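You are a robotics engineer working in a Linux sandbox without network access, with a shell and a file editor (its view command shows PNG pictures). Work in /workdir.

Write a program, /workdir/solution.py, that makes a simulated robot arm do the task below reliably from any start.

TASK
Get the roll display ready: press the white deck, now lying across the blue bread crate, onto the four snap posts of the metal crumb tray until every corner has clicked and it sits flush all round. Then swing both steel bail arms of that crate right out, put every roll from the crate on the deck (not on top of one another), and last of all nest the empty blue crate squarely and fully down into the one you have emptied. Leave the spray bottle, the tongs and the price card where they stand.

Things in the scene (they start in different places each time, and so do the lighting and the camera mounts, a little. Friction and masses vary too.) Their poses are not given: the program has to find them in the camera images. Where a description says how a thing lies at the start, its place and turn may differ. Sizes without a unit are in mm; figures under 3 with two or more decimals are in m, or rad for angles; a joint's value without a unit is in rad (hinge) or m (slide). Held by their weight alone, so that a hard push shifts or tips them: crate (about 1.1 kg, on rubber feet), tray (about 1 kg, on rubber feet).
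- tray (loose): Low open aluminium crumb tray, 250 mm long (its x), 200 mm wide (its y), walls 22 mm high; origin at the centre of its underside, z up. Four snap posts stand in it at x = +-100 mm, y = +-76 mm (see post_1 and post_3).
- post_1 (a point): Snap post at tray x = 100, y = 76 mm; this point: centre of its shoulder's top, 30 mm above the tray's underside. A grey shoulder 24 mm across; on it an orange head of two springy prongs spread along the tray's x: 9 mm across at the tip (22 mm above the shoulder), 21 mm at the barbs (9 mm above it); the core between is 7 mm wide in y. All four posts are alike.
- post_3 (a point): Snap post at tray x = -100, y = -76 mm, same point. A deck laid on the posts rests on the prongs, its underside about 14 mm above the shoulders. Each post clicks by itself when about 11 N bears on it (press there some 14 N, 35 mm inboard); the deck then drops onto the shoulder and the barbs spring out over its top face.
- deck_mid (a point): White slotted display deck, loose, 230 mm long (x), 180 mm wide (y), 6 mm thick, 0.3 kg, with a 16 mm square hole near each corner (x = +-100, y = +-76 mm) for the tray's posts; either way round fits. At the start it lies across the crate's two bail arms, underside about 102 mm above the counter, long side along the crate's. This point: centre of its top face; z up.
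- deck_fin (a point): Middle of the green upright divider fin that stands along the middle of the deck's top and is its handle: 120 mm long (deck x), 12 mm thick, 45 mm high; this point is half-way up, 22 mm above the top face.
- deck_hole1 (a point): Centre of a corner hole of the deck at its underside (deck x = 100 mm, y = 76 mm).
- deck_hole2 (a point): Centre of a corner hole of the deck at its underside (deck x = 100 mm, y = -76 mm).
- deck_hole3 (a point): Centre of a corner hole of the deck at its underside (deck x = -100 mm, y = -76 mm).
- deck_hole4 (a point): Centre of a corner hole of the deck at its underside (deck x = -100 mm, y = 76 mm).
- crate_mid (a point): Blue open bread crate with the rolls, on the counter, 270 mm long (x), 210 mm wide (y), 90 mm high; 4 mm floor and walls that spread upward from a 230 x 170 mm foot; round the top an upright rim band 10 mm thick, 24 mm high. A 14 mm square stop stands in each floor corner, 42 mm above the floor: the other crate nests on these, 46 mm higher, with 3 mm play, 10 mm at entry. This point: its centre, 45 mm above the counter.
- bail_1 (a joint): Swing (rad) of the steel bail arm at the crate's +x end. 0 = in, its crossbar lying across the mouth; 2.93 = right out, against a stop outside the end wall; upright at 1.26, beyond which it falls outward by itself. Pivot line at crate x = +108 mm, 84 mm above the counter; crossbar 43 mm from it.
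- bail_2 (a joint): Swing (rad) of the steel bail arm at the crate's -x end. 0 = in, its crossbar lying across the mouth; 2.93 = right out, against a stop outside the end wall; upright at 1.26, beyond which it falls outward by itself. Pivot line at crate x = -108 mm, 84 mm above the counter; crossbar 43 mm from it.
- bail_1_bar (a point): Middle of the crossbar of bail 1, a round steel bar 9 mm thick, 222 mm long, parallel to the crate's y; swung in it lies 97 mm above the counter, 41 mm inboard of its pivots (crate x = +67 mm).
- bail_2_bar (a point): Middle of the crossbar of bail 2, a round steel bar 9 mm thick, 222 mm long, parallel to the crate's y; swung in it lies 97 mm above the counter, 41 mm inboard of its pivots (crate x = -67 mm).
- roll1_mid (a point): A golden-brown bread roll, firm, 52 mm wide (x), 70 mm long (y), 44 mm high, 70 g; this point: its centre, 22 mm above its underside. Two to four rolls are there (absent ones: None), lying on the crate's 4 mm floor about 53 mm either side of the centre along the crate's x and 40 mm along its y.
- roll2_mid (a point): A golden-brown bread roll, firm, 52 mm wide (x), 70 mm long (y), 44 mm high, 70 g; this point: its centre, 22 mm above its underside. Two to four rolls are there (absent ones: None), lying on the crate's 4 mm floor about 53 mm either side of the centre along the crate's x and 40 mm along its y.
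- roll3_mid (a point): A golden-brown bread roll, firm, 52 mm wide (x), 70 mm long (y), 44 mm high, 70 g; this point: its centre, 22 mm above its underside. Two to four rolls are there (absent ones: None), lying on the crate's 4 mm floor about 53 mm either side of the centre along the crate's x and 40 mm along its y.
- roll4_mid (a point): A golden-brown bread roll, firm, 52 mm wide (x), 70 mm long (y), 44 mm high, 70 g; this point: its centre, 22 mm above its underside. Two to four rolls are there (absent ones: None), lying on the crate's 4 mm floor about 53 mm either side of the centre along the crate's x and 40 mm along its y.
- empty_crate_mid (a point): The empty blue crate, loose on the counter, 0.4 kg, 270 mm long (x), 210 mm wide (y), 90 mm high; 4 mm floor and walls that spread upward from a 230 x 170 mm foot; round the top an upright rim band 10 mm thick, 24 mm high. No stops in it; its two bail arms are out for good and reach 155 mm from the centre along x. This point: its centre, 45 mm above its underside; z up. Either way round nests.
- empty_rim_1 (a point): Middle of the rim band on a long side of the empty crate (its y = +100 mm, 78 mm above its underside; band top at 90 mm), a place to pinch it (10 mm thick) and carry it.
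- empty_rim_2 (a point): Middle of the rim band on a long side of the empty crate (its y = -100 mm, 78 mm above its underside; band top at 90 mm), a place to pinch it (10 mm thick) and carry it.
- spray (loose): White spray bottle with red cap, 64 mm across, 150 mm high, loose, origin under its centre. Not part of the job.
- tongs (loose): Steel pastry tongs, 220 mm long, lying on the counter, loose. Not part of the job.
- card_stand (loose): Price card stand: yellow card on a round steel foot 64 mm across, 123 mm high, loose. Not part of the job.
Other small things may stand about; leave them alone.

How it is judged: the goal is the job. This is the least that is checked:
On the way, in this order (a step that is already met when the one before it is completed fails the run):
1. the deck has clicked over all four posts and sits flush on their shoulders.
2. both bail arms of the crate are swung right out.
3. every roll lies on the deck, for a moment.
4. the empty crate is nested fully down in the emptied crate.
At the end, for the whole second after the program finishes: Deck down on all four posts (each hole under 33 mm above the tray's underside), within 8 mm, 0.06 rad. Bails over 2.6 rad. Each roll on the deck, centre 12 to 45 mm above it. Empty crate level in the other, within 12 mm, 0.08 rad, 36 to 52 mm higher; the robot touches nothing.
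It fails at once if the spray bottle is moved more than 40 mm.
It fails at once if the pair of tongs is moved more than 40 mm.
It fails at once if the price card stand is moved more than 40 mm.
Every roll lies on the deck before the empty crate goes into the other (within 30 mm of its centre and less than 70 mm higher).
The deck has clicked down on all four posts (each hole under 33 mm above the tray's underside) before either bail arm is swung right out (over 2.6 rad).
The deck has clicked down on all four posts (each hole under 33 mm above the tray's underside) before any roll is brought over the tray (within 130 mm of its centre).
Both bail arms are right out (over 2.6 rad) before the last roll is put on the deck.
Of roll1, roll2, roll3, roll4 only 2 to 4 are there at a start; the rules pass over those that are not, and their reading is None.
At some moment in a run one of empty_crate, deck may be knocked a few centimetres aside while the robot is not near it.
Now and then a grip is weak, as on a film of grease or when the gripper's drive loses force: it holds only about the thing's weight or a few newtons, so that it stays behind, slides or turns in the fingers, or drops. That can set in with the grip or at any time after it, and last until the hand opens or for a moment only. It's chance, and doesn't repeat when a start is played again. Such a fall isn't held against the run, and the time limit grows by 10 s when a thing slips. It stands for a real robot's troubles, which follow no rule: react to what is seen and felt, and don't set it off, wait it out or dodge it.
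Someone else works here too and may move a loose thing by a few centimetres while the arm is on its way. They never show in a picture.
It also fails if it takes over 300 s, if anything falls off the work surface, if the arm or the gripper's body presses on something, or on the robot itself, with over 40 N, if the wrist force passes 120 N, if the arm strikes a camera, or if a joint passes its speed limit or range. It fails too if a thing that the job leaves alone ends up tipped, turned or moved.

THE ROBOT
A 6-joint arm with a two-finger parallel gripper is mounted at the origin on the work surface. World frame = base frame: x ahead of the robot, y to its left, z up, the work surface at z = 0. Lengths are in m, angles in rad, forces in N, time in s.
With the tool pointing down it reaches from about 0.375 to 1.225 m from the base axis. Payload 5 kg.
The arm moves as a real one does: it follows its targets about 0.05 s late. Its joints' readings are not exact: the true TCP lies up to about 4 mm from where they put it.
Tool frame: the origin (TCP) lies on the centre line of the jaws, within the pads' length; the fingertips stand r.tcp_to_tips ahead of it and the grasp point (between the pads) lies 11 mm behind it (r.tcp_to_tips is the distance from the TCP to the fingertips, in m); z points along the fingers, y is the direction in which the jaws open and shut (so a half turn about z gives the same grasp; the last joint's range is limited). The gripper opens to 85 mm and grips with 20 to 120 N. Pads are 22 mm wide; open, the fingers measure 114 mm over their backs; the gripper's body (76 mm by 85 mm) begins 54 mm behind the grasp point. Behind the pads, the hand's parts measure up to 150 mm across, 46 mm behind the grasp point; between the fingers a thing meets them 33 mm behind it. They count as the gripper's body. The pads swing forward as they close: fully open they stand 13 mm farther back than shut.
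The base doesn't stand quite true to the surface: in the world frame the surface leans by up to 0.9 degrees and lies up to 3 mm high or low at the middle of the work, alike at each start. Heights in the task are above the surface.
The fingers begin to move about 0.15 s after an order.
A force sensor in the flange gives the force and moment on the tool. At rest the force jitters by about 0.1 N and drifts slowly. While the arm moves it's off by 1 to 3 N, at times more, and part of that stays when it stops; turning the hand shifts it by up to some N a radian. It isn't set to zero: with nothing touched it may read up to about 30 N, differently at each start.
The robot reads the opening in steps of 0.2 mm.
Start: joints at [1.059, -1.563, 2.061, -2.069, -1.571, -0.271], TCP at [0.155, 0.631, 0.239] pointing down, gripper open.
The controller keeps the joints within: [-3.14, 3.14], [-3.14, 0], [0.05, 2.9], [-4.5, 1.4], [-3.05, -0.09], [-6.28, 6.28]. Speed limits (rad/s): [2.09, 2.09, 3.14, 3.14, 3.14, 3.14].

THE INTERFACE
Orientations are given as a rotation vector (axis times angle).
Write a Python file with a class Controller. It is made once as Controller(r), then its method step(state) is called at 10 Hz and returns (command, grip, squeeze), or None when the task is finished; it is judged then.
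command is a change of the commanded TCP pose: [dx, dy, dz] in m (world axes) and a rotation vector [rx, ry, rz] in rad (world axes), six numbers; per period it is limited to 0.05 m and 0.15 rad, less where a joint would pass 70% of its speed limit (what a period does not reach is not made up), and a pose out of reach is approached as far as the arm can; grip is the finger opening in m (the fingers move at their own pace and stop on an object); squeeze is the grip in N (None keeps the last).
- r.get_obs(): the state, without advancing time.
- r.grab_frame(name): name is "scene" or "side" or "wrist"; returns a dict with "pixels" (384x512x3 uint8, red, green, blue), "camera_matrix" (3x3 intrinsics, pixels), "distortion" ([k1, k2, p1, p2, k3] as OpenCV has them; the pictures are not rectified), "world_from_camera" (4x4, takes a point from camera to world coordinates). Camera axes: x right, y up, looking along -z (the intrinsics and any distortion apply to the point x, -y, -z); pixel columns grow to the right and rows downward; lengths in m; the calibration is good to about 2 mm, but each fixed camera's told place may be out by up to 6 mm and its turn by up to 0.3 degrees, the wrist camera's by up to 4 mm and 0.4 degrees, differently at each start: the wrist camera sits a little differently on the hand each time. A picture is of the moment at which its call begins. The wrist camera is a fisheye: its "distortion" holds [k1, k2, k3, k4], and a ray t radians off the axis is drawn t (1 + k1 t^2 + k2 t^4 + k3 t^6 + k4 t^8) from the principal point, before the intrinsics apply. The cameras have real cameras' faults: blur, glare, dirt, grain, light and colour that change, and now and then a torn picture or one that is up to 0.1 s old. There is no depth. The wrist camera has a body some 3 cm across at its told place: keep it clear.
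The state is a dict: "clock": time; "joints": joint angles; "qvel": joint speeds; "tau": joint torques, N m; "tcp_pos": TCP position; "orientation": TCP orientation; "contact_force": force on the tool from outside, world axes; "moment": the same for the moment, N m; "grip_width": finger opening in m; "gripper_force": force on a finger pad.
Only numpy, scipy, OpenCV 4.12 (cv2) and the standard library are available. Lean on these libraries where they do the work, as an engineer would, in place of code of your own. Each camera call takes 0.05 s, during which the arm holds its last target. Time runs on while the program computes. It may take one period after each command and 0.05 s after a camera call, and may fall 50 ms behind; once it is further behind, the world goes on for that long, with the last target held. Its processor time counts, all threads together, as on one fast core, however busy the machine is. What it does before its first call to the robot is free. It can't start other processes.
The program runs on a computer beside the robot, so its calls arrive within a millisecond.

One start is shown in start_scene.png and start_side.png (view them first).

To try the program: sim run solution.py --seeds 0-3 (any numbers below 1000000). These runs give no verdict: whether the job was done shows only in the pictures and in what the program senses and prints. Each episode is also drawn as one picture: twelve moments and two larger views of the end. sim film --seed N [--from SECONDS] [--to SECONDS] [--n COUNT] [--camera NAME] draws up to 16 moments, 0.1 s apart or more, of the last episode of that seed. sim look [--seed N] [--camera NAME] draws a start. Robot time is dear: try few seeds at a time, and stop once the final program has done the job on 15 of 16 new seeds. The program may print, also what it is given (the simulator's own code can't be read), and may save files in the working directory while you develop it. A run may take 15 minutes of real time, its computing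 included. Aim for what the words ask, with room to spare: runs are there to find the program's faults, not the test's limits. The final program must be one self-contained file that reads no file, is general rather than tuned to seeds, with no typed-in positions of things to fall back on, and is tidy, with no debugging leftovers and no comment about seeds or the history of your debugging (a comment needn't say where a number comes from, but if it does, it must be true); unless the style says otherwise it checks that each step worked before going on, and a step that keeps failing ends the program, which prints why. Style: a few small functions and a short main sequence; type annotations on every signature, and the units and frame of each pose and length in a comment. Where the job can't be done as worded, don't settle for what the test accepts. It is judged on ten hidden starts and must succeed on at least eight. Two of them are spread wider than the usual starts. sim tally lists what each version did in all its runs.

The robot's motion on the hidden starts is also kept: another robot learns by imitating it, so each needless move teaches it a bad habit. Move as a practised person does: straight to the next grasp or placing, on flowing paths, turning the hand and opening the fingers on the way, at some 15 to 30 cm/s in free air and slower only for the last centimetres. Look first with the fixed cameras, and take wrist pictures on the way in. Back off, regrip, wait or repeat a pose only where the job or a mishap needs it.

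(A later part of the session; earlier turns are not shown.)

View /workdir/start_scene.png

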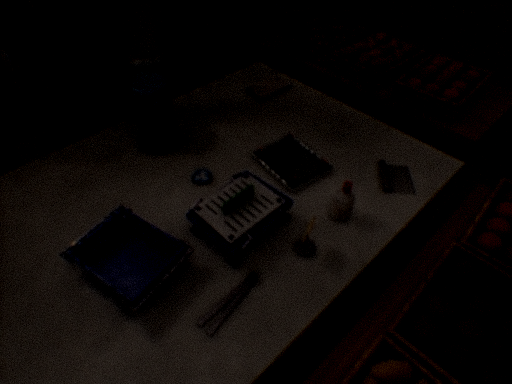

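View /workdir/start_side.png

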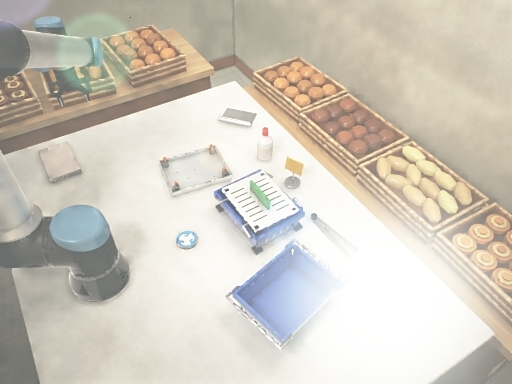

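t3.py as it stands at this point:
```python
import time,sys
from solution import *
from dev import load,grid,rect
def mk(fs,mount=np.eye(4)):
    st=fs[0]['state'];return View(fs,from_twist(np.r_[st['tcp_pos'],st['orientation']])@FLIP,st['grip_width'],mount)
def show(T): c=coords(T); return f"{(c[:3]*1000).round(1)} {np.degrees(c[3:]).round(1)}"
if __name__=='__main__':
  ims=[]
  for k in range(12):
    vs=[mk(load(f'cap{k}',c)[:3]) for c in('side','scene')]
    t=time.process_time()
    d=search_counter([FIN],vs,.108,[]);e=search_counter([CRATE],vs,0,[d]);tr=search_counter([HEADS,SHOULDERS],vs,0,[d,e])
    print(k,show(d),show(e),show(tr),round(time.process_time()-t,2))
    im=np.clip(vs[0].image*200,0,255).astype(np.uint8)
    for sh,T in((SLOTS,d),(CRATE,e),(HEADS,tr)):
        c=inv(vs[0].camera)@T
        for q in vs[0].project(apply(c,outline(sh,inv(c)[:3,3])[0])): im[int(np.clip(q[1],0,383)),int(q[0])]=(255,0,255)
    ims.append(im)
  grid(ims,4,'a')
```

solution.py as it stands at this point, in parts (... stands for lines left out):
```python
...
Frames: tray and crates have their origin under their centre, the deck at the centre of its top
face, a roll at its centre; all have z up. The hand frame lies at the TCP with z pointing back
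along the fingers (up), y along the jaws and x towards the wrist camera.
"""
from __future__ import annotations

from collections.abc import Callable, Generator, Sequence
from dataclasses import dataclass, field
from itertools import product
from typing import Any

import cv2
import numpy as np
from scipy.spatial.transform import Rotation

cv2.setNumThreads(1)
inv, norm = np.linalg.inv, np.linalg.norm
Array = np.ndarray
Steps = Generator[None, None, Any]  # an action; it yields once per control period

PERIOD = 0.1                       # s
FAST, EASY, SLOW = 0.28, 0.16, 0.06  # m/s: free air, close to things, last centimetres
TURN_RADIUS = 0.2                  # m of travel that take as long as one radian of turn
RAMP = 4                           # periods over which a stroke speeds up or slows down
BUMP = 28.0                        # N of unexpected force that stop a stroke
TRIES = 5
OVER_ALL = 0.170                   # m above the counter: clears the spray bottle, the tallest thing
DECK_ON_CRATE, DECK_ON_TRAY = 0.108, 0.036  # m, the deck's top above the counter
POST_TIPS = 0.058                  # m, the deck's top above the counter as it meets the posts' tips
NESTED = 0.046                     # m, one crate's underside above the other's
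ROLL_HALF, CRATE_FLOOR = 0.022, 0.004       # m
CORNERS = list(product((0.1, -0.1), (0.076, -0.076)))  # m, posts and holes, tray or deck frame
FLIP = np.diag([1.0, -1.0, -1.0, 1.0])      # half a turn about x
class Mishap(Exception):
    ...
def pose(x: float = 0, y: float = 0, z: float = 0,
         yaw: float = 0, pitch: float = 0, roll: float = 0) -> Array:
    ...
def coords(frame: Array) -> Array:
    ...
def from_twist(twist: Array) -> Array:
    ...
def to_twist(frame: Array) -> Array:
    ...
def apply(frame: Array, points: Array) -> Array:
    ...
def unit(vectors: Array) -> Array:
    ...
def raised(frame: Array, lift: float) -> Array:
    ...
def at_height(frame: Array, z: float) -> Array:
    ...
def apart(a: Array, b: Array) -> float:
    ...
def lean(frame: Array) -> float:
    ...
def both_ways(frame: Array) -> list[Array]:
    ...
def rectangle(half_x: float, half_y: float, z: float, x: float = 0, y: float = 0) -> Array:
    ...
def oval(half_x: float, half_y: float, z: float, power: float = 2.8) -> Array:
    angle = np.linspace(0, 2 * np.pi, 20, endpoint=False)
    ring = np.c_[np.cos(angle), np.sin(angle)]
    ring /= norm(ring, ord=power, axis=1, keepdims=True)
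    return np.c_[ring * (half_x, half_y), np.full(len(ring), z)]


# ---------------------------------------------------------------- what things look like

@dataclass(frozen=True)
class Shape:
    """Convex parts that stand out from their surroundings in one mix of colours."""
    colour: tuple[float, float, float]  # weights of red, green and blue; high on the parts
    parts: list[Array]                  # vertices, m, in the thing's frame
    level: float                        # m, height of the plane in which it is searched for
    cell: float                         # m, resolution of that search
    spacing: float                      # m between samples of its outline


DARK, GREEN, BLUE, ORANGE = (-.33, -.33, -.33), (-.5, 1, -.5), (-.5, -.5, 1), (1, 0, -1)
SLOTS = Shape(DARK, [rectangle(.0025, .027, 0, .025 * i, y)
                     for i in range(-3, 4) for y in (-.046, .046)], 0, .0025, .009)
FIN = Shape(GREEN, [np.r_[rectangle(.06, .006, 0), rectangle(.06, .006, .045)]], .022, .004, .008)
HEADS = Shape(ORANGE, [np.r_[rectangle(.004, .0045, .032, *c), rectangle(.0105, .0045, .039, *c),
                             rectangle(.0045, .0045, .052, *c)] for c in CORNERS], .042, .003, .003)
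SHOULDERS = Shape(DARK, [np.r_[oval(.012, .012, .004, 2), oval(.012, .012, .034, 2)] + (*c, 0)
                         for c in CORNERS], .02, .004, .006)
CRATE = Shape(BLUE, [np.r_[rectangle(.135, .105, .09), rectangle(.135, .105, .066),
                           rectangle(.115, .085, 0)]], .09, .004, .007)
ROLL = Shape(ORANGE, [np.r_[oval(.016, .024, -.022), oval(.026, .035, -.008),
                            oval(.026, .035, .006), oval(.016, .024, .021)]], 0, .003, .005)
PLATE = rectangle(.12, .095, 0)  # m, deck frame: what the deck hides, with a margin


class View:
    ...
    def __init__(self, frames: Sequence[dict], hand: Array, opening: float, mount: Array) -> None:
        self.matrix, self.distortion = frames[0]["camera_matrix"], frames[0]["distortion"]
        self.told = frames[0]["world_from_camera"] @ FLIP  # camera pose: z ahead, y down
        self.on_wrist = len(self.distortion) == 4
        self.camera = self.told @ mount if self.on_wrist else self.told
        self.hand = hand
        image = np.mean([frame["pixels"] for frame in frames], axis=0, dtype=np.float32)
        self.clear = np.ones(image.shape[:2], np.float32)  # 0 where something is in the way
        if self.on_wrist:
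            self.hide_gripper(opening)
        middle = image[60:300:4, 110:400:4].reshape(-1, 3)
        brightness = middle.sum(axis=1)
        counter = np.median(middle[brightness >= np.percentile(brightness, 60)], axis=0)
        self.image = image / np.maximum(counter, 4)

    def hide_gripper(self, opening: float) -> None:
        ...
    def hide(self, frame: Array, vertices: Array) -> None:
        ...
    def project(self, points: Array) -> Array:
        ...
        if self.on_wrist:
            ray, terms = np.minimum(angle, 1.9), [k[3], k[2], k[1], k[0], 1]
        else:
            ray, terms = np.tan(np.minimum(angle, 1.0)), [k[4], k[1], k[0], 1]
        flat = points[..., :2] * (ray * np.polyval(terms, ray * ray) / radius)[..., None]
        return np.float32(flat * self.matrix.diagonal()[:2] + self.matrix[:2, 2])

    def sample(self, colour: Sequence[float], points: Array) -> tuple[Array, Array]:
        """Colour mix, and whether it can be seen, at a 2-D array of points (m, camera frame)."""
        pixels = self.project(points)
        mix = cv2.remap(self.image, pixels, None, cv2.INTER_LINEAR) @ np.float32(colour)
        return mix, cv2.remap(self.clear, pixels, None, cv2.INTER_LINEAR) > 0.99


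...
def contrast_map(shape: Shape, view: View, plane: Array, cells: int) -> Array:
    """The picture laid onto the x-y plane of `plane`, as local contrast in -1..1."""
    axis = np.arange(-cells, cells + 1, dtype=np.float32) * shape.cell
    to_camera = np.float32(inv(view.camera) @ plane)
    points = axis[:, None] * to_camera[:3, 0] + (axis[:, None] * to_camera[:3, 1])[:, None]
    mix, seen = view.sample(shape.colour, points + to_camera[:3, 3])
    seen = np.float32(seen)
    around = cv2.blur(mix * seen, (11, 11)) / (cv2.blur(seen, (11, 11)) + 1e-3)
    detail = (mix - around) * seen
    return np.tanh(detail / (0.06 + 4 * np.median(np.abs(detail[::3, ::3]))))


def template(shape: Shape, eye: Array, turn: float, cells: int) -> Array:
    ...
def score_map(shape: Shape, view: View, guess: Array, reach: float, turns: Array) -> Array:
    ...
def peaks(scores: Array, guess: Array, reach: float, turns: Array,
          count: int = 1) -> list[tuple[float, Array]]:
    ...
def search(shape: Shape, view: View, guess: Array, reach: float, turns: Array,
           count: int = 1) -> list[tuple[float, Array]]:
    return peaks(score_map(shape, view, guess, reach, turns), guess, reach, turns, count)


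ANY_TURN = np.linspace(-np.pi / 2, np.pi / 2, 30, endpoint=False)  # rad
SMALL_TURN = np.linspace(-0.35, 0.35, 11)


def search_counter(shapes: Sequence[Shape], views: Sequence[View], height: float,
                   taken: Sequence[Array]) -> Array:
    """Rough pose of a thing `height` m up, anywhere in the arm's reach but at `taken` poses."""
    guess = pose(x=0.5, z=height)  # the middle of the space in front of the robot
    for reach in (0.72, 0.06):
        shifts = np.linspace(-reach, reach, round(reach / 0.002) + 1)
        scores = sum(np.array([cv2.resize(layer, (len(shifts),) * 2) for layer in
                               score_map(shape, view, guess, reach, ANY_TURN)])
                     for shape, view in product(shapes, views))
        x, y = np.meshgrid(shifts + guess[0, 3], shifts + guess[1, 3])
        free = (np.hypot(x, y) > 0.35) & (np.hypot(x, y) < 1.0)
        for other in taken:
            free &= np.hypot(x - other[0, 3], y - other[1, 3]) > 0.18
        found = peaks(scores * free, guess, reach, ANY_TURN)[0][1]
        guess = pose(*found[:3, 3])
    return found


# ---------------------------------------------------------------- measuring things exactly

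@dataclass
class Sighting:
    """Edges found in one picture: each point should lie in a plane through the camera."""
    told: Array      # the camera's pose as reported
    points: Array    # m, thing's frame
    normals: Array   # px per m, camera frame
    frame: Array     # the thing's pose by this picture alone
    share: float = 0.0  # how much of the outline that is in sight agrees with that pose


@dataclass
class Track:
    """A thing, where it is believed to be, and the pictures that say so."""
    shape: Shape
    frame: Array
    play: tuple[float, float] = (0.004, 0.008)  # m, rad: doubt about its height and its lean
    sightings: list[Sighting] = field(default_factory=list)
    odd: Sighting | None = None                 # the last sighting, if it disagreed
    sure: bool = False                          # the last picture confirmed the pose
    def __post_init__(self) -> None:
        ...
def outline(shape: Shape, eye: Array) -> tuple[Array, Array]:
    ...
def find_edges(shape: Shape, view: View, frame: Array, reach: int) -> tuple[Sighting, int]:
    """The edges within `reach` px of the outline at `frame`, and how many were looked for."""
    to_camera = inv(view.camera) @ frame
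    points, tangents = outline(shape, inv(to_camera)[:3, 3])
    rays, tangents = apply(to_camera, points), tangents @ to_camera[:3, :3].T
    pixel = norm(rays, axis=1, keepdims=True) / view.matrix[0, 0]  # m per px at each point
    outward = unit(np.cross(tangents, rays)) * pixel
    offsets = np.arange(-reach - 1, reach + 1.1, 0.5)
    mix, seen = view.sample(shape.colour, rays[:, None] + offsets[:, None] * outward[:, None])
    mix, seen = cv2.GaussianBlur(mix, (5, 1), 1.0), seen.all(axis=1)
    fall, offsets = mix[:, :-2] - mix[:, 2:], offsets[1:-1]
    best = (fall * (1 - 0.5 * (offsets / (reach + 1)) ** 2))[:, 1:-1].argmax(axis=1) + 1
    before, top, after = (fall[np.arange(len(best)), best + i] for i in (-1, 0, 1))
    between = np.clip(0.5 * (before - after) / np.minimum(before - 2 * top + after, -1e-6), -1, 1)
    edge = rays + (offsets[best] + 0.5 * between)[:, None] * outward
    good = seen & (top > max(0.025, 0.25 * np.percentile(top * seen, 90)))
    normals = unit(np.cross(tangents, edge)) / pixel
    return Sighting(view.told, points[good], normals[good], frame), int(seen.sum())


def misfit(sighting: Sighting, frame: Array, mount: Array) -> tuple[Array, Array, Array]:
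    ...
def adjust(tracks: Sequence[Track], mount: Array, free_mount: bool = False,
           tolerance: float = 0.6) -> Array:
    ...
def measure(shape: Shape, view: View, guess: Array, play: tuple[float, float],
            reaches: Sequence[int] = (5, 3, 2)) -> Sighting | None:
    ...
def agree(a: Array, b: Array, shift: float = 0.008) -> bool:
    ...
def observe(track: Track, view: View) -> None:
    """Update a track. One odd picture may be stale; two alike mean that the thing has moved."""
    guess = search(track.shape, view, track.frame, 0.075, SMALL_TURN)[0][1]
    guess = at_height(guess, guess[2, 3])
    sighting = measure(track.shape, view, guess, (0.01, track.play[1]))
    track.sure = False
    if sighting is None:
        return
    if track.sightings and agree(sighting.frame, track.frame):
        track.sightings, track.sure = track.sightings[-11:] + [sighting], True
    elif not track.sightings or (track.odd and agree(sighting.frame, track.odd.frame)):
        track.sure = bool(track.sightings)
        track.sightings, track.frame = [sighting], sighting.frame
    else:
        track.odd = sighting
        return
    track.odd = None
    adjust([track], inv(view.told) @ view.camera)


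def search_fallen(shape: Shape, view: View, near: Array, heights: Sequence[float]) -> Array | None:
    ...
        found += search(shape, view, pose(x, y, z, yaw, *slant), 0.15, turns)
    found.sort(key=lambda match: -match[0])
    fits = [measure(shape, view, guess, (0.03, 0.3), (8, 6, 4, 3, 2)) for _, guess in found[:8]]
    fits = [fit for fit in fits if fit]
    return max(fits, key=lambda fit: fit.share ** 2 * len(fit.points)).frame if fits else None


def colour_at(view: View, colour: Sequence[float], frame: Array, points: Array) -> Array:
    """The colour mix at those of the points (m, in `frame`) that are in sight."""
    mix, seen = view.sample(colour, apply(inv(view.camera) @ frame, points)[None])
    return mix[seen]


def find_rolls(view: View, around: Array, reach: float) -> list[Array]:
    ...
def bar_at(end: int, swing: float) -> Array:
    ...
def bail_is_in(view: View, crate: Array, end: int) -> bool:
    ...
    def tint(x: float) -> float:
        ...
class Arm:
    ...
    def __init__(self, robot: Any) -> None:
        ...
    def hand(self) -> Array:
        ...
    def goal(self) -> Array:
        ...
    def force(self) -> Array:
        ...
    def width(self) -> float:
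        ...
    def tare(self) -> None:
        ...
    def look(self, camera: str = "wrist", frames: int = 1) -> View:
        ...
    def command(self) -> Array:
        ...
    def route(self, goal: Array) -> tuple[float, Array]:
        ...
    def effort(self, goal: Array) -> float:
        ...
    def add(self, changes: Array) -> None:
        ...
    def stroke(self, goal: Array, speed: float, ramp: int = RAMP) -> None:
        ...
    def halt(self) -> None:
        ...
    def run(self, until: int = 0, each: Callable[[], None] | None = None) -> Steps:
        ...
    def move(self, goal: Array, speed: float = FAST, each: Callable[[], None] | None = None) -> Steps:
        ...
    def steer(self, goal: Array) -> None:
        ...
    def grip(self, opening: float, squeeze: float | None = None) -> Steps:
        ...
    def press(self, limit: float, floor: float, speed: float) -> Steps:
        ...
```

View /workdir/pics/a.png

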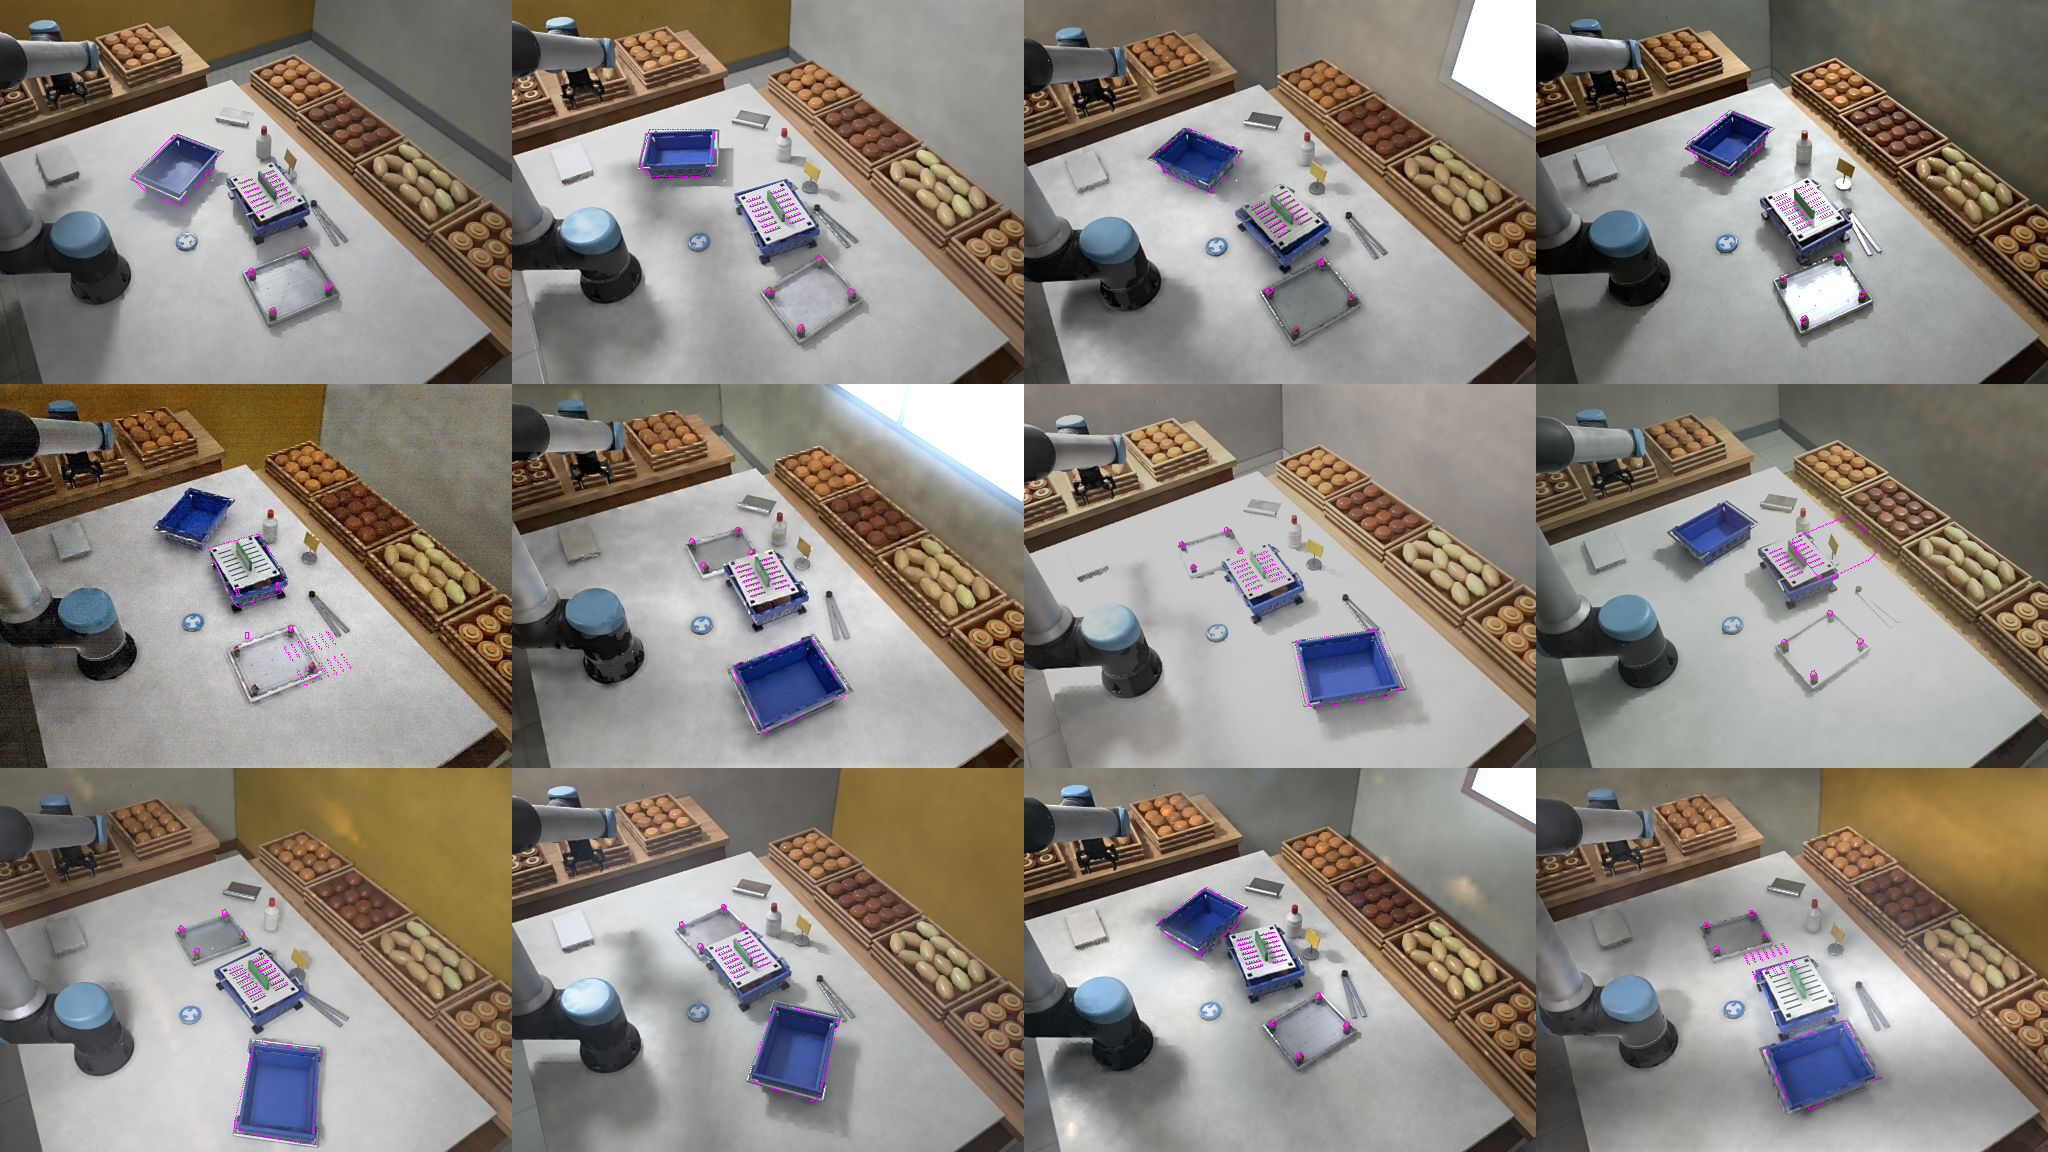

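```bash
cd /workdir; python3 - <<'E'
s=open('solution.py').read()
def rep(a,b,n=1):
    global s
    assert s.count(a)>=1,a
    s=s.replace(a,b)
rep("import dataclass, field","import dataclass, field, replace")
rep('''@dataclass(frozen=True)
class Shape:
    """Convex parts that stand out from their surroundings in one mix of colours."""
    colour: tuple[float, float, float]  # weights of red, green and blue; high on the parts
''','''def dark(rgb: Array) -> Array:
    return 1.5 - (rgb[..., 0] + rgb[..., 1] + rgb[..., 2]) / 3


def green(rgb: Array) -> Array:
    return rgb[..., 1] - np.maximum(rgb[..., 0], rgb[..., 2])


def blue(rgb: Array) -> Array:
    return rgb[..., 2] - np.maximum(rgb[..., 0], rgb[..., 1])


def orange(rgb: Array) -> Array:
    return rgb[..., 0] - 0.3 * rgb[..., 1] - 0.7 * rgb[..., 2]


@dataclass(frozen=True)
class Shape:
    """Convex parts that stand out from their surroundings by one tint."""
    tint: Tint                          # high on the parts
''')
rep("Steps = Gen","Tint = Callable[[Array], Array]     # how strongly white-balanced pixels show some colour\nSteps = Gen")
rep("DARK, GREEN, BLUE, ORANGE = (-.33, -.33, -.33), (-.5, 1, -.5), (-.5, -.5, 1), (1, 0, -1)\n","")
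for c in("DARK","GREEN","BLUE","ORANGE"): rep(c,c.lower())
rep("shape.colour","shape.tint");rep("colour: Sequence[float]","tint: Tint");rep("view.sample(colour","view.sample(tint")
rep("mix = cv2.remap(self.image, pixels, None, cv2.INTER_LINEAR) @ np.float32(colour)","mix = tint(cv2.remap(self.image, pixels, None, cv2.INTER_LINEAR))")
rep("    seen = np.float32(seen)\n","    mix, seen = np.maximum(mix, 0), np.float32(seen)\n")
rep("        self.image = image / np.maximum(counter, 4)\n","        self.image = image / np.maximum(counter, 4)\n        self.worth = float(counter.min() / (counter.min() + 20))  # 0..1; low for a dark picture\n")
a=s.index("def search_counter");b=s.index("# ---------------------------------------------------------------- measuring")
s=s[:a]+'''def search_counter(shapes: Sequence[Shape], views: Sequence[View], height: float,
                   taken: Sequence[Array]) -> Array:
    """Rough pose of a thing `height` m up, anywhere in the arm's reach but at `taken` poses."""
    guess = pose(x=0.5, z=height)  # the middle of the space in front of the robot
    for reach, cell in ((0.7, 0.007), (0.06, 0.004)):
        scores = sum(view.worth * score_map(replace(shape, cell=cell), view, guess, reach, ANY_TURN)
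                     for shape, view in product(shapes, views))
        shifts = np.linspace(-reach, reach, scores.shape[1])
        x, y = np.meshgrid(shifts + guess[0, 3], shifts + guess[1, 3])
        free = (np.hypot(x, y) > 0.35) & (np.hypot(x, y) < 1.0)
        for other in taken:
            free &= np.hypot(x - other[0, 3], y - other[1, 3]) > 0.2
        found = peaks(scores * free, guess, reach, ANY_TURN)[0][1]
        guess = pose(*found[:3, 3])
    return found


'''+s[b:]
open('solution.py','w').write(s)
E
cat >> t3.py <<'E'
  # single-camera margins
  for k in range(12):
    out=[]
    for c in('side','scene'):
      vs=[mk(load(f'cap{k}',c)[:3])]
      d=search_counter([FIN],vs,.108,[]);e=search_counter([CRATE],vs,0,[d]);tr=search_counter([HEADS,SHOULDERS],vs,0,[d,e])
      out+=[round(vs[0].worth,2)]+[(coords(T)[[0,1,3]]*[1000,1000,57.3]).round().astype(int) for T in(d,e,tr)]
    print(k,*out)
E
OMP_NUM_THREADS=1 python3 t3.py
```

```text
0 [629. -28. 108.] [84.  0.  0.] [416. 298.   0.] [30.  0.  0.] [ 521. -343.    0.] [-6.  0.  0.] 1.44
1 [556. -94. 108.] [84.  0.  0.] [413. 410.   0.] [-30.   0.   0.] [ 511. -389.    0.] [6. 0. 0.] 1.42
2 [528. -88. 108.] [-90.   0.   0.] [417. 376.   0.] [-66.   0.   0.] [ 458. -360.    0.] [0. 0. 0.] 1.41
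3 [574. -84. 108.] [84.  0.  0.] [532. 412.   0.] [24.  0.  0.] [ 479. -346.    0.] [-6.  0.  0.] 1.45
4 [552.  83. 108.] [84.  0.  0.] [514. 521.   0.] [-54.   0.   0.] [ 465. -291.    0.] [-6.  0.  0.] 1.41
5 [559.  14. 108.] [84.  0.  0.] [ 434. -378.    0.] [0. 0. 0.] [528. 290.   0.] [-6.  0.  0.] 1.4
6 [531.  84. 108.] [84.  0.  0.] [ 560. -392.    0.] [-24.   0.   0.] [468. 367.   0.] [-6.  0.  0.] 1.45
7 [615.  66. 108.] [-90.   0.   0.] [436. 431.   0.] [12.  0.  0.] [ 514. -263.    0.] [6. 0. 0.] 1.41
8 [553. -66. 108.] [-90.   0.   0.] [ 405. -449.    0.] [48.  0.  0.] [546. 291.   0.] [0. 0. 0.] 1.45
9 [518.  71. 108.] [-90.   0.   0.] [ 493. -329.    0.] [48.  0.  0.] [514. 339.   0.] [6. 0. 0.] 1.53
10 [556.  87. 108.] [78.  0.  0.] [444. 395.   0.] [24.  0.  0.] [ 563. -242.    0.] [6. 0. 0.] 1.47
11 [ 514. -105.  108.] [84.  0.  0.] [ 434. -378.    0.] [-6.  0.  0.] [465. 336.   0.] [-6.  0.  0.] 1.42
0 0.92 [636 -18  84] [430 294  30] [ 521 -343   -6] 0.7 [811 307 -48] [413 300  30] [881 119 -90]
1 0.92 [ 556 -101   84] [413 396 -24] [ 511 -388    6] 0.8 [553 -95  84] [387 468  66] [ 507 -389    6]
2 0.85 [528 -91 -90] [416 374 -66] [ 458 -364    0] 0.6 [496 -59 -84] [406 402 -66] [755 165 -60]
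3 0.78 [566 -96  84] [534 405  24] [ 475 -350   -6] 0.74 [573 -84 -84] [532 416  24] [ 476 -343   -6]
4 0.7 [556  84  84] [517 458  36] [ 465 -294   -6] 0.52 [510 110 -90] [ 461 -274   -6] [ 259 -269   -6]
5 0.83 [563  14  84] [ 440 -374    0] [531 293  -6] 0.76 [556  14  84] [ 427 -378    0] [521 290   0]
6 0.93 [535  87  84] [ 560 -396  -24] [472 371  -6] 0.69 [532  84  84] [ 562 -395  -24] [465 367  -6]
7 0.93 [615  66 -90] [436 431  12] [ 514 -263    6] 0.0 [-260 -760  -90] [-260 -760  -90] [-260 -760  -90]
8 0.91 [549 -73 -90] [ 402 -448   54] [542 287   0] 0.84 [560 -70 -84] [ 406 -449   48] [549 291   0]
9 0.91 [514  63 -90] [ 493 -329   42] [518 343   6] 0.8 [518  66 -84] [ 470 -310   48] [518 336   6]
10 0.74 [556  91  78] [448 395  24] [ 567 -238    6] 0.65 [524 112  84] [444 392  24] [801 203 -84]
11 0.89 [ 514 -105   84] [ 434 -374   -6] [465 336  -6] 0.21 [466 -86  84] [ 413 -382   -6] [829 277  18]
```

```bash
cd /workdir; python3 - <<'E'
s=open('solution.py').read()
def rep(a,b,n=1):
    global s
    assert s.count(a)>=1,a
    s=s.replace(a,b)
rep("    spacing: float                      # m between samples of its outline\n","    spacing: float                      # m between samples of its outline\n    halo: int = 11                      # cells across the surroundings it is compared with\n")
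rep(".09, .004, .007)",".09, .004, .007, 25)")
rep("(11, 11)","(shape.halo,) * 2")
rep("""    guess = search(track.shape, view, track.frame, 0.075, SMALL_TURN)[0][1]
    guess = at_height(guess, guess[2, 3])
    sighting = measure(track.shape, view, guess, (0.01, track.play[1]))
    track.sure = False
    if sighting is None:
        return
""","""    turns = ANY_TURN if track.misses % 3 == 2 else SMALL_TURN
    guess = search(track.shape, view, track.frame, 0.08, turns)[0][1]
    sighting = measure(track.shape, view, guess, (0.008, track.play[1]))
    track.sure, track.misses = False, 0 if sighting else track.misses + 1
    if sighting is None:
        return
""")
rep("    sure: bool = False ","    misses: int = 0                             # pictures in a row that did not show it\n    sure: bool = False ")
s+='''

# ---------------------------------------------------------------- the job

class Job:
    """What is known of the scene, and the steps of the task."""

    def __init__(self, arm: Arm) -> None:
        self.arm = arm
        views = [arm.look(camera, frames=3) for camera in ("side", "scene")]
        deck = search_counter([FIN], views, DECK_ON_CRATE, [])
        empty = search_counter([CRATE], views, 0, [deck])
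        tray = search_counter([HEADS, SHOULDERS], views, 0, [deck, empty])
        self.deck, self.tray = Track(SLOTS, deck, (0.005, 0.015)), Track(HEADS, tray, (0.005, 0.01))
        self.crate, self.empty = Track(CRATE, at_height(deck, 0)), Track(CRATE, empty)
        self.held: Track | None = None  # what is in the fingers; its pose is in the hand frame
        self.waiting: list[Array] = []  # poses of the rolls still to be moved
        self.laid: list[Array] = []     # poses of the rolls on the deck, deck frame

    def run(self) -> Steps:
        yield from self.attempt("fit the deck", self.fit_deck)
        yield from self.attempt("seat the deck's corners", self.seat_corners)
        for end in sorted((1, -1), key=lambda e: apart(self.crate.frame @ bar_at(e, 0), self.deck.frame)):
            yield from self.attempt("swing a bail out", self.swing_bail, end)
        while self.waiting or not (yield from self.attempt("check the crate", self.all_rolls_out)):
            yield from self.attempt("move a roll", self.move_roll)
        yield from self.attempt("nest the empty crate", self.nest_crate)
        yield from self.arm.run()

    def attempt(self, name: str, step: Callable[..., Steps], *args: Any) -> Steps:
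        """Run a step, again after a mishap; a step that keeps failing ends the program."""
        for _ in range(TRIES):
            try:
                return (yield from step(*args))
            except Mishap as mishap:
                print(f"{self.arm.state['clock']:.1f} s, trying to {name}: {mishap}")
                yield from self.back_off()
        raise Mishap(f"could not {name} in {TRIES} tries")

    def back_off(self) -> Steps:
        """Rise clear of everything, letting go first unless something is safely in hand."""
        arm = self.arm
        arm.halt()
        arm.stroke(arm.hand, EASY)
        if self.held is None:
            yield from arm.grip(min(max(arm.width + 0.015, 0.04), 0.085))
        arm.stroke(at_height(arm.goal, max(arm.goal[2, 3], 0.2)), EASY)
        while len(arm.plan):
            yield

    # -------- looking, reaching and carrying

    def look(self) -> View:
        """A wrist picture, with the rolls on the deck and a roll in the hand masked."""
        view = self.arm.look()
        for roll in self.laid:
            view.hide(self.deck.frame @ roll, rectangle(.03, .038, .005))
        if self.held and self.held.shape is ROLL:
            view.hide(view.hand @ self.held.frame, rectangle(.032, .04, .01))
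        return view

    def follow(self, see: Callable[[], None], goal: Callable[[], Array] | None,
               within: float = 0.22) -> Callable[[], None]:
        """For Arm.move(): in the last `within` m, look every other period and steer to `goal`."""
        due = 0.0

        def each() -> None:
            nonlocal due
            if self.arm.state["clock"] >= due and apart(self.arm.hand, self.arm.goal) < within:
                see()
                due = self.arm.state["clock"] + 2 * PERIOD
                if goal:
                    self.arm.steer(goal())
        return each

    def reach(self, track: Track, grasp: Callable[[], Array], opening: float, standoff: float,
              see: Callable[[], None] | None = None) -> Steps:
        """Bring the open hand to `grasp` by way of a point `standoff` m back along the fingers."""
        arm = self.arm
        see = see or (lambda: observe(track, self.look()))

        def hover() -> Array:
            return grasp() @ pose(z=standoff)
        arm.opening = opening
        yield from arm.move(hover(), FAST, self.follow(see, hover))
        for _ in range(12):
            yield
            see()
            arm.steer(hover())
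            if track.sure and apart(arm.hand, arm.goal) < 0.02:
                break
        else:
            raise Mishap("it is not to be seen where it was")
        arm.stroke(grasp(), EASY)
        yield from arm.run(RAMP + 1)
        see()
        arm.steer(grasp())
        yield from arm.run(1)

    def pinch(self, thickness: float, squeeze: float) -> Steps:
        """Close the fingers on something `thickness` m thick."""
        yield from self.arm.grip(0.0, squeeze)
        if not 0.6 * thickness < self.arm.width < 1.3 * thickness + 0.004:
            raise Mishap(f"the fingers closed to {self.arm.width * 1000:.0f} mm")

    def check_hold(self) -> None:
        if self.arm.width < 0.003:
            self.held = None
            raise Mishap("it slipped out of the fingers")

    def see_held(self, view: View) -> None:
        """Follow the pose of the thing in the fingers, which may turn or slide."""
        held = self.held
        for guess in (view.hand @ held.frame, None):
            if guess is None:
                guess = search(held.shape, view, view.hand @ held.frame, 0.03, SMALL_TURN)[0][1]
            sighting = measure(held.shape, view, guess, (0.01, 0.15), (8, 5, 3, 2))
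            held.sure = sighting is not None
            if sighting:
                held.frame = inv(view.hand) @ sighting.frame
                return

    def hand_for(self, frame: Array) -> Array:
        """The hand pose that puts the thing in the fingers at `frame`."""
        return frame @ inv(self.held.frame)

    def release(self, opening: float) -> Steps:
        self.held = None
        yield from self.arm.grip(opening)

    def find_again(self, track: Track, near: Array, heights: Sequence[float]) -> Steps:
        """A fresh track of a thing that was lost close to `near`."""
        for shift in (-0.04, 0.08, -0.16):
            over = pose(*near[:2, 3], 0.3, coords(self.arm.goal)[3]) @ pose(x=shift)
            yield from self.arm.move(over)
            yield from self.arm.run()
            frame = search_fallen(track.shape, self.look(), near, heights)
            if frame is not None:
                return Track(track.shape, frame, (0.01, 0.05))
        raise Mishap("it cannot be found again")

    # -------- the deck

    def take_deck(self) -> Steps:
        arm = self.arm

        def cost(grasp: Array) -> float:  # the camera should face the tray
            return -float(grasp[:3, 0] @ (self.tray.frame - grasp)[:3, 3])
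        offset = min(both_ways(pose(z=0.013)), key=lambda o: cost(self.deck.frame @ o))

        def see() -> None:
            view = self.look()
            observe(self.deck, view)
            if apart(view.hand, self.deck.frame) < 0.06:
                observe(self.tray, view)
        yield from self.reach(self.deck, lambda: self.deck.frame @ offset, 0.045, 0.11, see)
        yield from self.pinch(0.012, 70)
        self.held = Track(SLOTS, inv(arm.hand) @ self.deck.frame)

    def carry_deck(self) -> Steps:
        """Bring the deck over the posts, measuring both on the way."""
        arm = self.arm

        def cost(frame: Array) -> float:  # the tray shows best on the side where the camera sits
            hand = self.hand_for(frame)
            return arm.effort(hand) + np.sign(hand[:3, 1] @ (hand - arm.hand)[:3, 3]) * 0.5
        turn = min(both_ways(pose()), key=lambda t: cost(self.tray.frame @ t))

        def above(height: float) -> Array:
            return self.hand_for(self.tray.frame @ turn @ pose(z=height))

        def see() -> None:
            view = self.look()
            self.see_held(view)
            view.hide(view.hand @ self.held.frame, PLATE)
            if apart(view.hand, self.tray.frame) > 0.08:
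                observe(self.tray, view)

        def watch(goal: Callable[[], Array] | None) -> Callable[[], None]:
            follow = self.follow(see, goal, 1.0)
            return lambda: (self.check_hold(), follow())[-1]
        yield from arm.move(at_height(arm.goal, OVER_ALL + 0.03), EASY, watch(None))
        yield from arm.move(above(OVER_ALL), FAST, watch(lambda: above(OVER_ALL)))
        if len(self.tray.sightings) < 2:
            raise Mishap("the tray's posts were not seen")
        arm.mount = adjust([self.deck, self.tray], arm.mount, free_mount=True)
        yield from arm.move(above(POST_TIPS + 0.008), FAST, watch(lambda: above(POST_TIPS + 0.008)))
        yield from arm.run(0, self.check_hold)

    def fit_deck(self) -> Steps:
        arm = self.arm
        if self.held is None:
            yield from self.take_deck()
        yield from self.carry_deck()
        arm.tare()

        def tcp_z(height: float) -> float:  # with the deck's top `height` m above the counter
            return (self.tray.frame[2, 3] + height) + (arm.hand - arm.hand @ self.held.frame)[2, 3]
        yield from arm.press(20, tcp_z(DECK_ON_TRAY), 0.03)
        print("contact", arm.hand[2, 3] - tcp_z(0), arm.force)
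        if arm.hand[2, 3] > tcp_z(POST_TIPS - 0.005):
            raise Mishap("the deck sits on the posts' tips")
        yield from arm.press(70, tcp_z(DECK_ON_TRAY + 0.003), 0.02)
        yield from arm.press(25, tcp_z(DECK_ON_TRAY - 0.012), 0.02)
        print("pressed", arm.hand[2, 3] - tcp_z(0), arm.force)
        self.deck = Track(SLOTS, arm.hand @ self.held.frame, (0.01, 0.05))
        arm.stroke(arm.hand, SLOW, 2)
        yield from self.release(0.035)

    def seat_corners(self) -> Steps:
        """Check from above that every corner is down, and press on those that are not."""
        arm = self.arm
        yield from arm.move(at_height(arm.goal, 0.17), FAST)
        for _ in range(4):
            observe(self.deck, self.look())
            if self.deck.sightings:
                break
            yield
        corners = [self.deck.frame @ pose(*corner) for corner in CORNERS]
        gaps = [(inv(self.tray.frame) @ corner)[2, 3] - DECK_ON_TRAY for corner in corners]
        print("gaps", np.round(gaps, 4), coords(inv(self.tray.frame) @ self.deck.frame).round(4))
        if max(gaps) > 0.005:
            raise Mishap("corner")

    # -------- the bails

    def swing_bail(self, end: int) -> Steps:
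        arm = self.arm
        self.crate = Track(CRATE, self.crate.frame)
        turn = min(both_ways(pose(z=-0.004)), key=lambda t: arm.effort(self.crate.frame @ t))

        def grasp(swing: float = 0.0) -> Array:
            return self.crate.frame @ bar_at(end, swing) @ turn
        yield from self.reach(self.crate, grasp, 0.035, 0.06)
        yield from self.pinch(0.009, 20)
        arc = [coords(grasp(swing))[:3] for swing in 1.0 - np.cos(np.linspace(0, np.pi, 13))]
        arm.add(np.c_[np.diff(arc, axis=0), np.zeros((12, 3))])
        yield from arm.run(1, self.check_hold)
        yield from arm.grip(0.035)
        yield from arm.move(raised(arm.goal, 0.05), FAST)
        yield
        view = self.look()
        if bail_is_in(view, self.crate.frame, end):
            raise Mishap("the bail fell back in")

    # -------- the rolls

    def roll_level(self) -> Array:
        return self.crate.frame @ pose(z=CRATE_FLOOR + ROLL_HALF)

    def all_rolls_out(self) -> Steps:
        """Look into the crate from above; the rolls seen there are added to those waiting."""
        arm = self.arm
        if apart(arm.goal, self.crate.frame) > 0.16:
            yield from arm.move(at_height(pose(yaw=coords(arm.goal)[3]) @ pose(), 0.22) + np.pad(self.crate.frame[:2, 3:], ((0, 2), (3, 0))))
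        self.waiting = find_rolls(self.look(), self.roll_level(), 0.11)
        print("rolls", [coords(inv(self.crate.frame) @ r).round(3) for r in self.waiting])
        return not self.waiting

    def free_spot(self) -> Array:
        """Where the next roll goes, deck frame: lengthwise across the deck, beside the fin."""
        def cost(spot: Array) -> float:
            room = min([apart(spot, roll) for roll in self.laid] + [0.08])
            return -10 * room - 0.1 * apart(self.deck.frame @ spot, self.crate.frame)
        return min((pose(x, y, ROLL_HALF) for x, y in product((.044, -.044), (.049, -.049))), key=cost)

    def move_roll(self) -> Steps:
        arm = self.arm
        self.waiting.sort(key=lambda roll: apart(roll, arm.goal))
        roll = Track(ROLL, self.waiting.pop(0), (0.003, 0.01))

        def grasp_at(turn: float) -> Array:  # leaning inward, so the knuckles clear the end wall
            inside = inv(self.crate.frame) @ roll.frame
            x, y, _, yaw = coords(inside)[:4]
            tilt = pose(x, y, CRATE_FLOOR + ROLL_HALF, pitch=-0.18 * np.sign(x))
            return self.crate.frame @ tilt @ pose(z=-0.004, yaw=yaw + turn)
        turn = min((np.pi / 2, -np.pi / 2), key=lambda t: arm.effort(grasp_at(t)))
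        yield from self.reach(roll, lambda: grasp_at(turn), 0.072, 0.125)
        yield from self.pinch(0.052, 25)
        resting = pose(*(inv(self.crate.frame) @ roll.frame)[:2, 3], CRATE_FLOOR + ROLL_HALF,
                       coords(inv(self.crate.frame) @ roll.frame)[3])
        self.held = Track(ROLL, inv(arm.hand) @ self.crate.frame @ resting)
        spot = min(both_ways(self.free_spot()), key=lambda s: arm.effort(self.hand_for(self.deck.frame @ s)))
        self.deck = Track(SLOTS, self.deck.frame, (0.002, 0.004))

        def above(height: float) -> Array:
            return raised(self.hand_for(self.deck.frame @ spot), height)
        follow = self.follow(lambda: observe(self.deck, self.look()), lambda: above(0.09), 0.15)
        yield from arm.move(arm.goal @ pose(z=0.125), FAST, self.check_hold)
        yield from arm.move(above(0.09), FAST, lambda: (self.check_hold(), follow())[-1])
        yield from arm.move(above(0.004), EASY, self.check_hold)
        yield from arm.run(0, self.check_hold)
        arm.tare()
        yield from arm.press(3, above(-0.001)[2, 3], 0.025)
        print("roll down", arm.force, arm.width, len(self.deck.sightings))
        yield from self.release(arm.width + 0.014)
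        self.laid.append(spot)
        yield from arm.move(raised(arm.goal, 0.12), FAST)

    # -------- the empty crate

    def nest_crate(self) -> Steps:
        arm = self.arm
        self.crate = Track(CRATE, self.crate.frame)
        # The pinched side ends up towards the robot, away from the things that stand behind.
        seat = min(both_ways(pose()), key=lambda t: norm((self.crate.frame @ t @ pose(y=0.1))[:2, 3]))
        side = min(both_ways(pose()), key=lambda t: norm(to_twist(inv(self.empty.frame @ t) @ self.crate.frame @ seat)[3:]))
        offset = min(both_ways(side @ pose(0, 0.1, 0.076)),
                     key=lambda o: -(self.empty.frame @ o)[:3, 0] @ (self.crate.frame - self.empty.frame)[:3, 3])
        yield from self.reach(self.empty, lambda: self.empty.frame @ offset, 0.04, 0.12)
        yield from self.pinch(0.010, 100)
        self.held = Track(CRATE, inv(arm.hand) @ self.empty.frame @ side)

        def above(height: float) -> Array:
            return self.hand_for(self.crate.frame @ seat @ pose(z=height))

        def see() -> None:
            view = self.look()
            self.see_held(view)
            print("held", coords(self.held.frame).round(4), self.held.sure)
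            view.hide(view.hand @ self.held.frame, np.r_[rectangle(.16, .12, .09), rectangle(.12, .09, 0)])
            if apart(view.hand @ self.held.frame, self.crate.frame) > 0.12:
                observe(self.crate, view)

        def watch(goal: Callable[[], Array] | None) -> Callable[[], None]:
            follow = self.follow(see, goal, 1.0)
            return lambda: (self.check_hold(), follow())[-1]
        yield from arm.move(raised(arm.goal, OVER_ALL + 0.01), FAST, watch(None))
        yield from arm.move(above(OVER_ALL), FAST, watch(lambda: above(OVER_ALL)))
        yield from arm.move(above(0.1), EASY, watch(lambda: above(0.1)))
        yield from arm.move(above(NESTED + 0.012), 0.1, self.check_hold)
        yield from arm.run(0, self.check_hold)
        arm.tare()
        yield from arm.press(7, above(NESTED - 0.01)[2, 3], 0.03)
        print("nest", coords(inv(self.crate.frame @ seat) @ arm.hand @ self.held.frame).round(4), arm.force)
        self.empty = Track(CRATE, self.crate.frame @ seat @ pose(z=NESTED), (0.01, 0.05))
        yield from self.release(0.03)
        yield from arm.move(raised(arm.goal, 0.1), FAST)
        yield from arm.run()
        observe(self.empty, self.look())
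        print("final", coords(inv(self.crate.frame @ seat) @ self.empty.frame).round(4), len(self.empty.sightings))


class Controller:
    def __init__(self, r: Any) -> None:
        self.arm = Arm(r)
        self.job = Job(self.arm)
        self.steps = self.job.run()

    def step(self, state: dict) -> tuple[Array, float, float] | None:
        self.arm.state = state
        try:
            next(self.steps)
        except StopIteration:
            return None
        except Mishap as mishap:
            print(f"Stopping: {mishap}")
            return None
        return self.arm.command(), self.arm.opening, self.arm.squeeze
'''
open('solution.py','w').write(s)
E
cat > wrap.py <<'E'

# ---- dev logging (appended to a copy of the solution)
import pickle, time, os, traceback, hashlib
_Base=Controller; _log=dict(frames=[],steps=[],obs=[],say=[])
class _R:
    def __init__(s,r): s.r=r; s.tcp_to_tips=r.tcp_to_tips; s.st=None
    def get_obs(s): s.st=s.r.get_obs(); return s.st
    def grab_frame(s,n):
        f=s.r.grab_frame(n); _log['frames'].append(dict(f,name=n,state=s.st)); return f
_observe=observe
def observe(track,view,*a,**k):
    before=track.frame; t=time.process_time(); r=_observe(track,view,*a,**k)
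    s=track.odd or (track.sightings[-1] if track.sightings and not track.misses else None)
    _log['obs'].append(dict(i=len(_log['frames'])-1,shape={id(SLOTS):'deck',id(HEADS):'tray',id(CRATE):'crate',id(ROLL):'roll'}[id(track.shape)],before=before,after=track.frame,single=None if track.misses or not s else s.frame,share=0 if track.misses or not s else s.share,n=0 if track.misses or not s else len(s.points),sure=track.sure,odd=track.odd is not None,dt=time.process_time()-t,mount=inv(view.told)@view.camera,clear=np.packbits(view.clear>0)))
    return r
class Controller(_Base):
    def __init__(s,r): super().__init__(_R(r))
    def step(s,st):
        try: out=super().step(st)
        except Exception: print(traceback.format_exc()); out=None
        g=s.steps; names=[]
        while g is not None and hasattr(g,'gi_code'): names.append(g.gi_code.co_name); g=g.gi_yieldfrom
        _log['steps'].append(dict(st=st,target=s.arm.target.copy(),force=s.arm.force,out=out,where='/'.join(names[2:]),held=None if s.job.held is None else s.job.held.frame))
        if out is None or st['clock']>280:
            k=hashlib.md5(_log['frames'][0]['world_from_camera'].tobytes()).hexdigest()[:4]
            pickle.dump(_log,open(f'/workdir/data/run_{k}.pkl','wb')); print('log',k,'mount',(to_twist(s.arm.mount)*[1e3,1e3,1e3,57.3,57.3,57.3]).round(2)); return None
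        return out
E
cat > go.sh <<'E'
#!/bin/bash
cd /workdir; cat solution.py wrap.py > logged.py; sim run logged.py --seeds $1
E
chmod +x go.sh; OMP_NUM_THREADS=1 python3 t3.py | head -12; time ./go.sh 0
```

```text
0 [629. -28. 108.] [84.  0.  0.] [419. 300.   0.] [30.  0.  0.] [ 521. -343.    0.] [-6.  0.  0.] 2.34
1 [556. -94. 108.] [84.  0.  0.] [413. 410.   0.] [-30.   0.   0.] [ 511. -389.    0.] [6. 0. 0.] 1.97
2 [528. -88. 108.] [-90.   0.   0.] [408. 397.   0.] [-66.   0.   0.] [ 458. -360.    0.] [0. 0. 0.] 2.24
3 [574. -84. 108.] [84.  0.  0.] [532. 420.   0.] [24.  0.  0.] [ 479. -346.    0.] [-6.  0.  0.] 2.24
4 [552.  83. 108.] [84.  0.  0.] [509. 477.   0.] [36.  0.  0.] [ 465. -291.    0.] [-6.  0.  0.] 2.25
5 [559.  14. 108.] [84.  0.  0.] [ 430. -379.    0.] [0. 0. 0.] [528. 290.   0.] [-6.  0.  0.] 1.71
6 [531.  84. 108.] [84.  0.  0.] [ 559. -389.    0.] [-24.   0.   0.] [468. 367.   0.] [-6.  0.  0.] 2.16
7 [615.  66. 108.] [-90.   0.   0.] [444. 430.   0.] [12.  0.  0.] [ 514. -263.    0.] [6. 0. 0.] 2.31
8 [553. -66. 108.] [-90.   0.   0.] [ 405. -445.    0.] [54.  0.  0.] [546. 291.   0.] [0. 0. 0.] 2.42
9 [518.  71. 108.] [-90.   0.   0.] [ 490. -326.    0.] [42.  0.  0.] [514. 339.   0.] [6. 0. 0.] 2.1
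10 [556.  87. 108.] [78.  0.  0.] [444. 399.   0.] [24.  0.  0.] [ 563. -242.    0.] [6. 0. 0.] 2.57
11 [ 514. -105.  108.] [84.  0.  0.] [ 433. -377.    0.] [-6.  0.  0.] [465. 336.   0.] [-6.  0.  0.] 2.22
seed 0: ran (15.57 s, 1.07 s of it while the program computed)
  peaks (forces smoothed over 0.04 s; joint_speed as a share of its limit): {'wrist_N': 97.71, 'joint_speed': 0.54}
  printed:
    contact 0.044680314421472765 [-6.48099566  3.21886054 20.37128451]
    pressed 0.03386729340366295 [-5.22000711  6.24489657 31.09043859]
    gaps [-0.001  -0.0011 -0.0018 -0.0018] [-1.1000e-03 -4.0000e-04  3.4600e-02 -3.1416e+00 -3.7000e-03  3.0000e-04]
    14.2 s, trying to swing a bail out: the hand ran into something
    Stopping: the hand ran into something
    log 3c49 mount [-0.36 -1.85  1.46 -0.04 -0.11  0.11]
seed 0 drawn, picture: /workdir/pics/film_14_0.png
1 run

real	1m17.825s
user	0m0.085s
sys	0m0.060s
```

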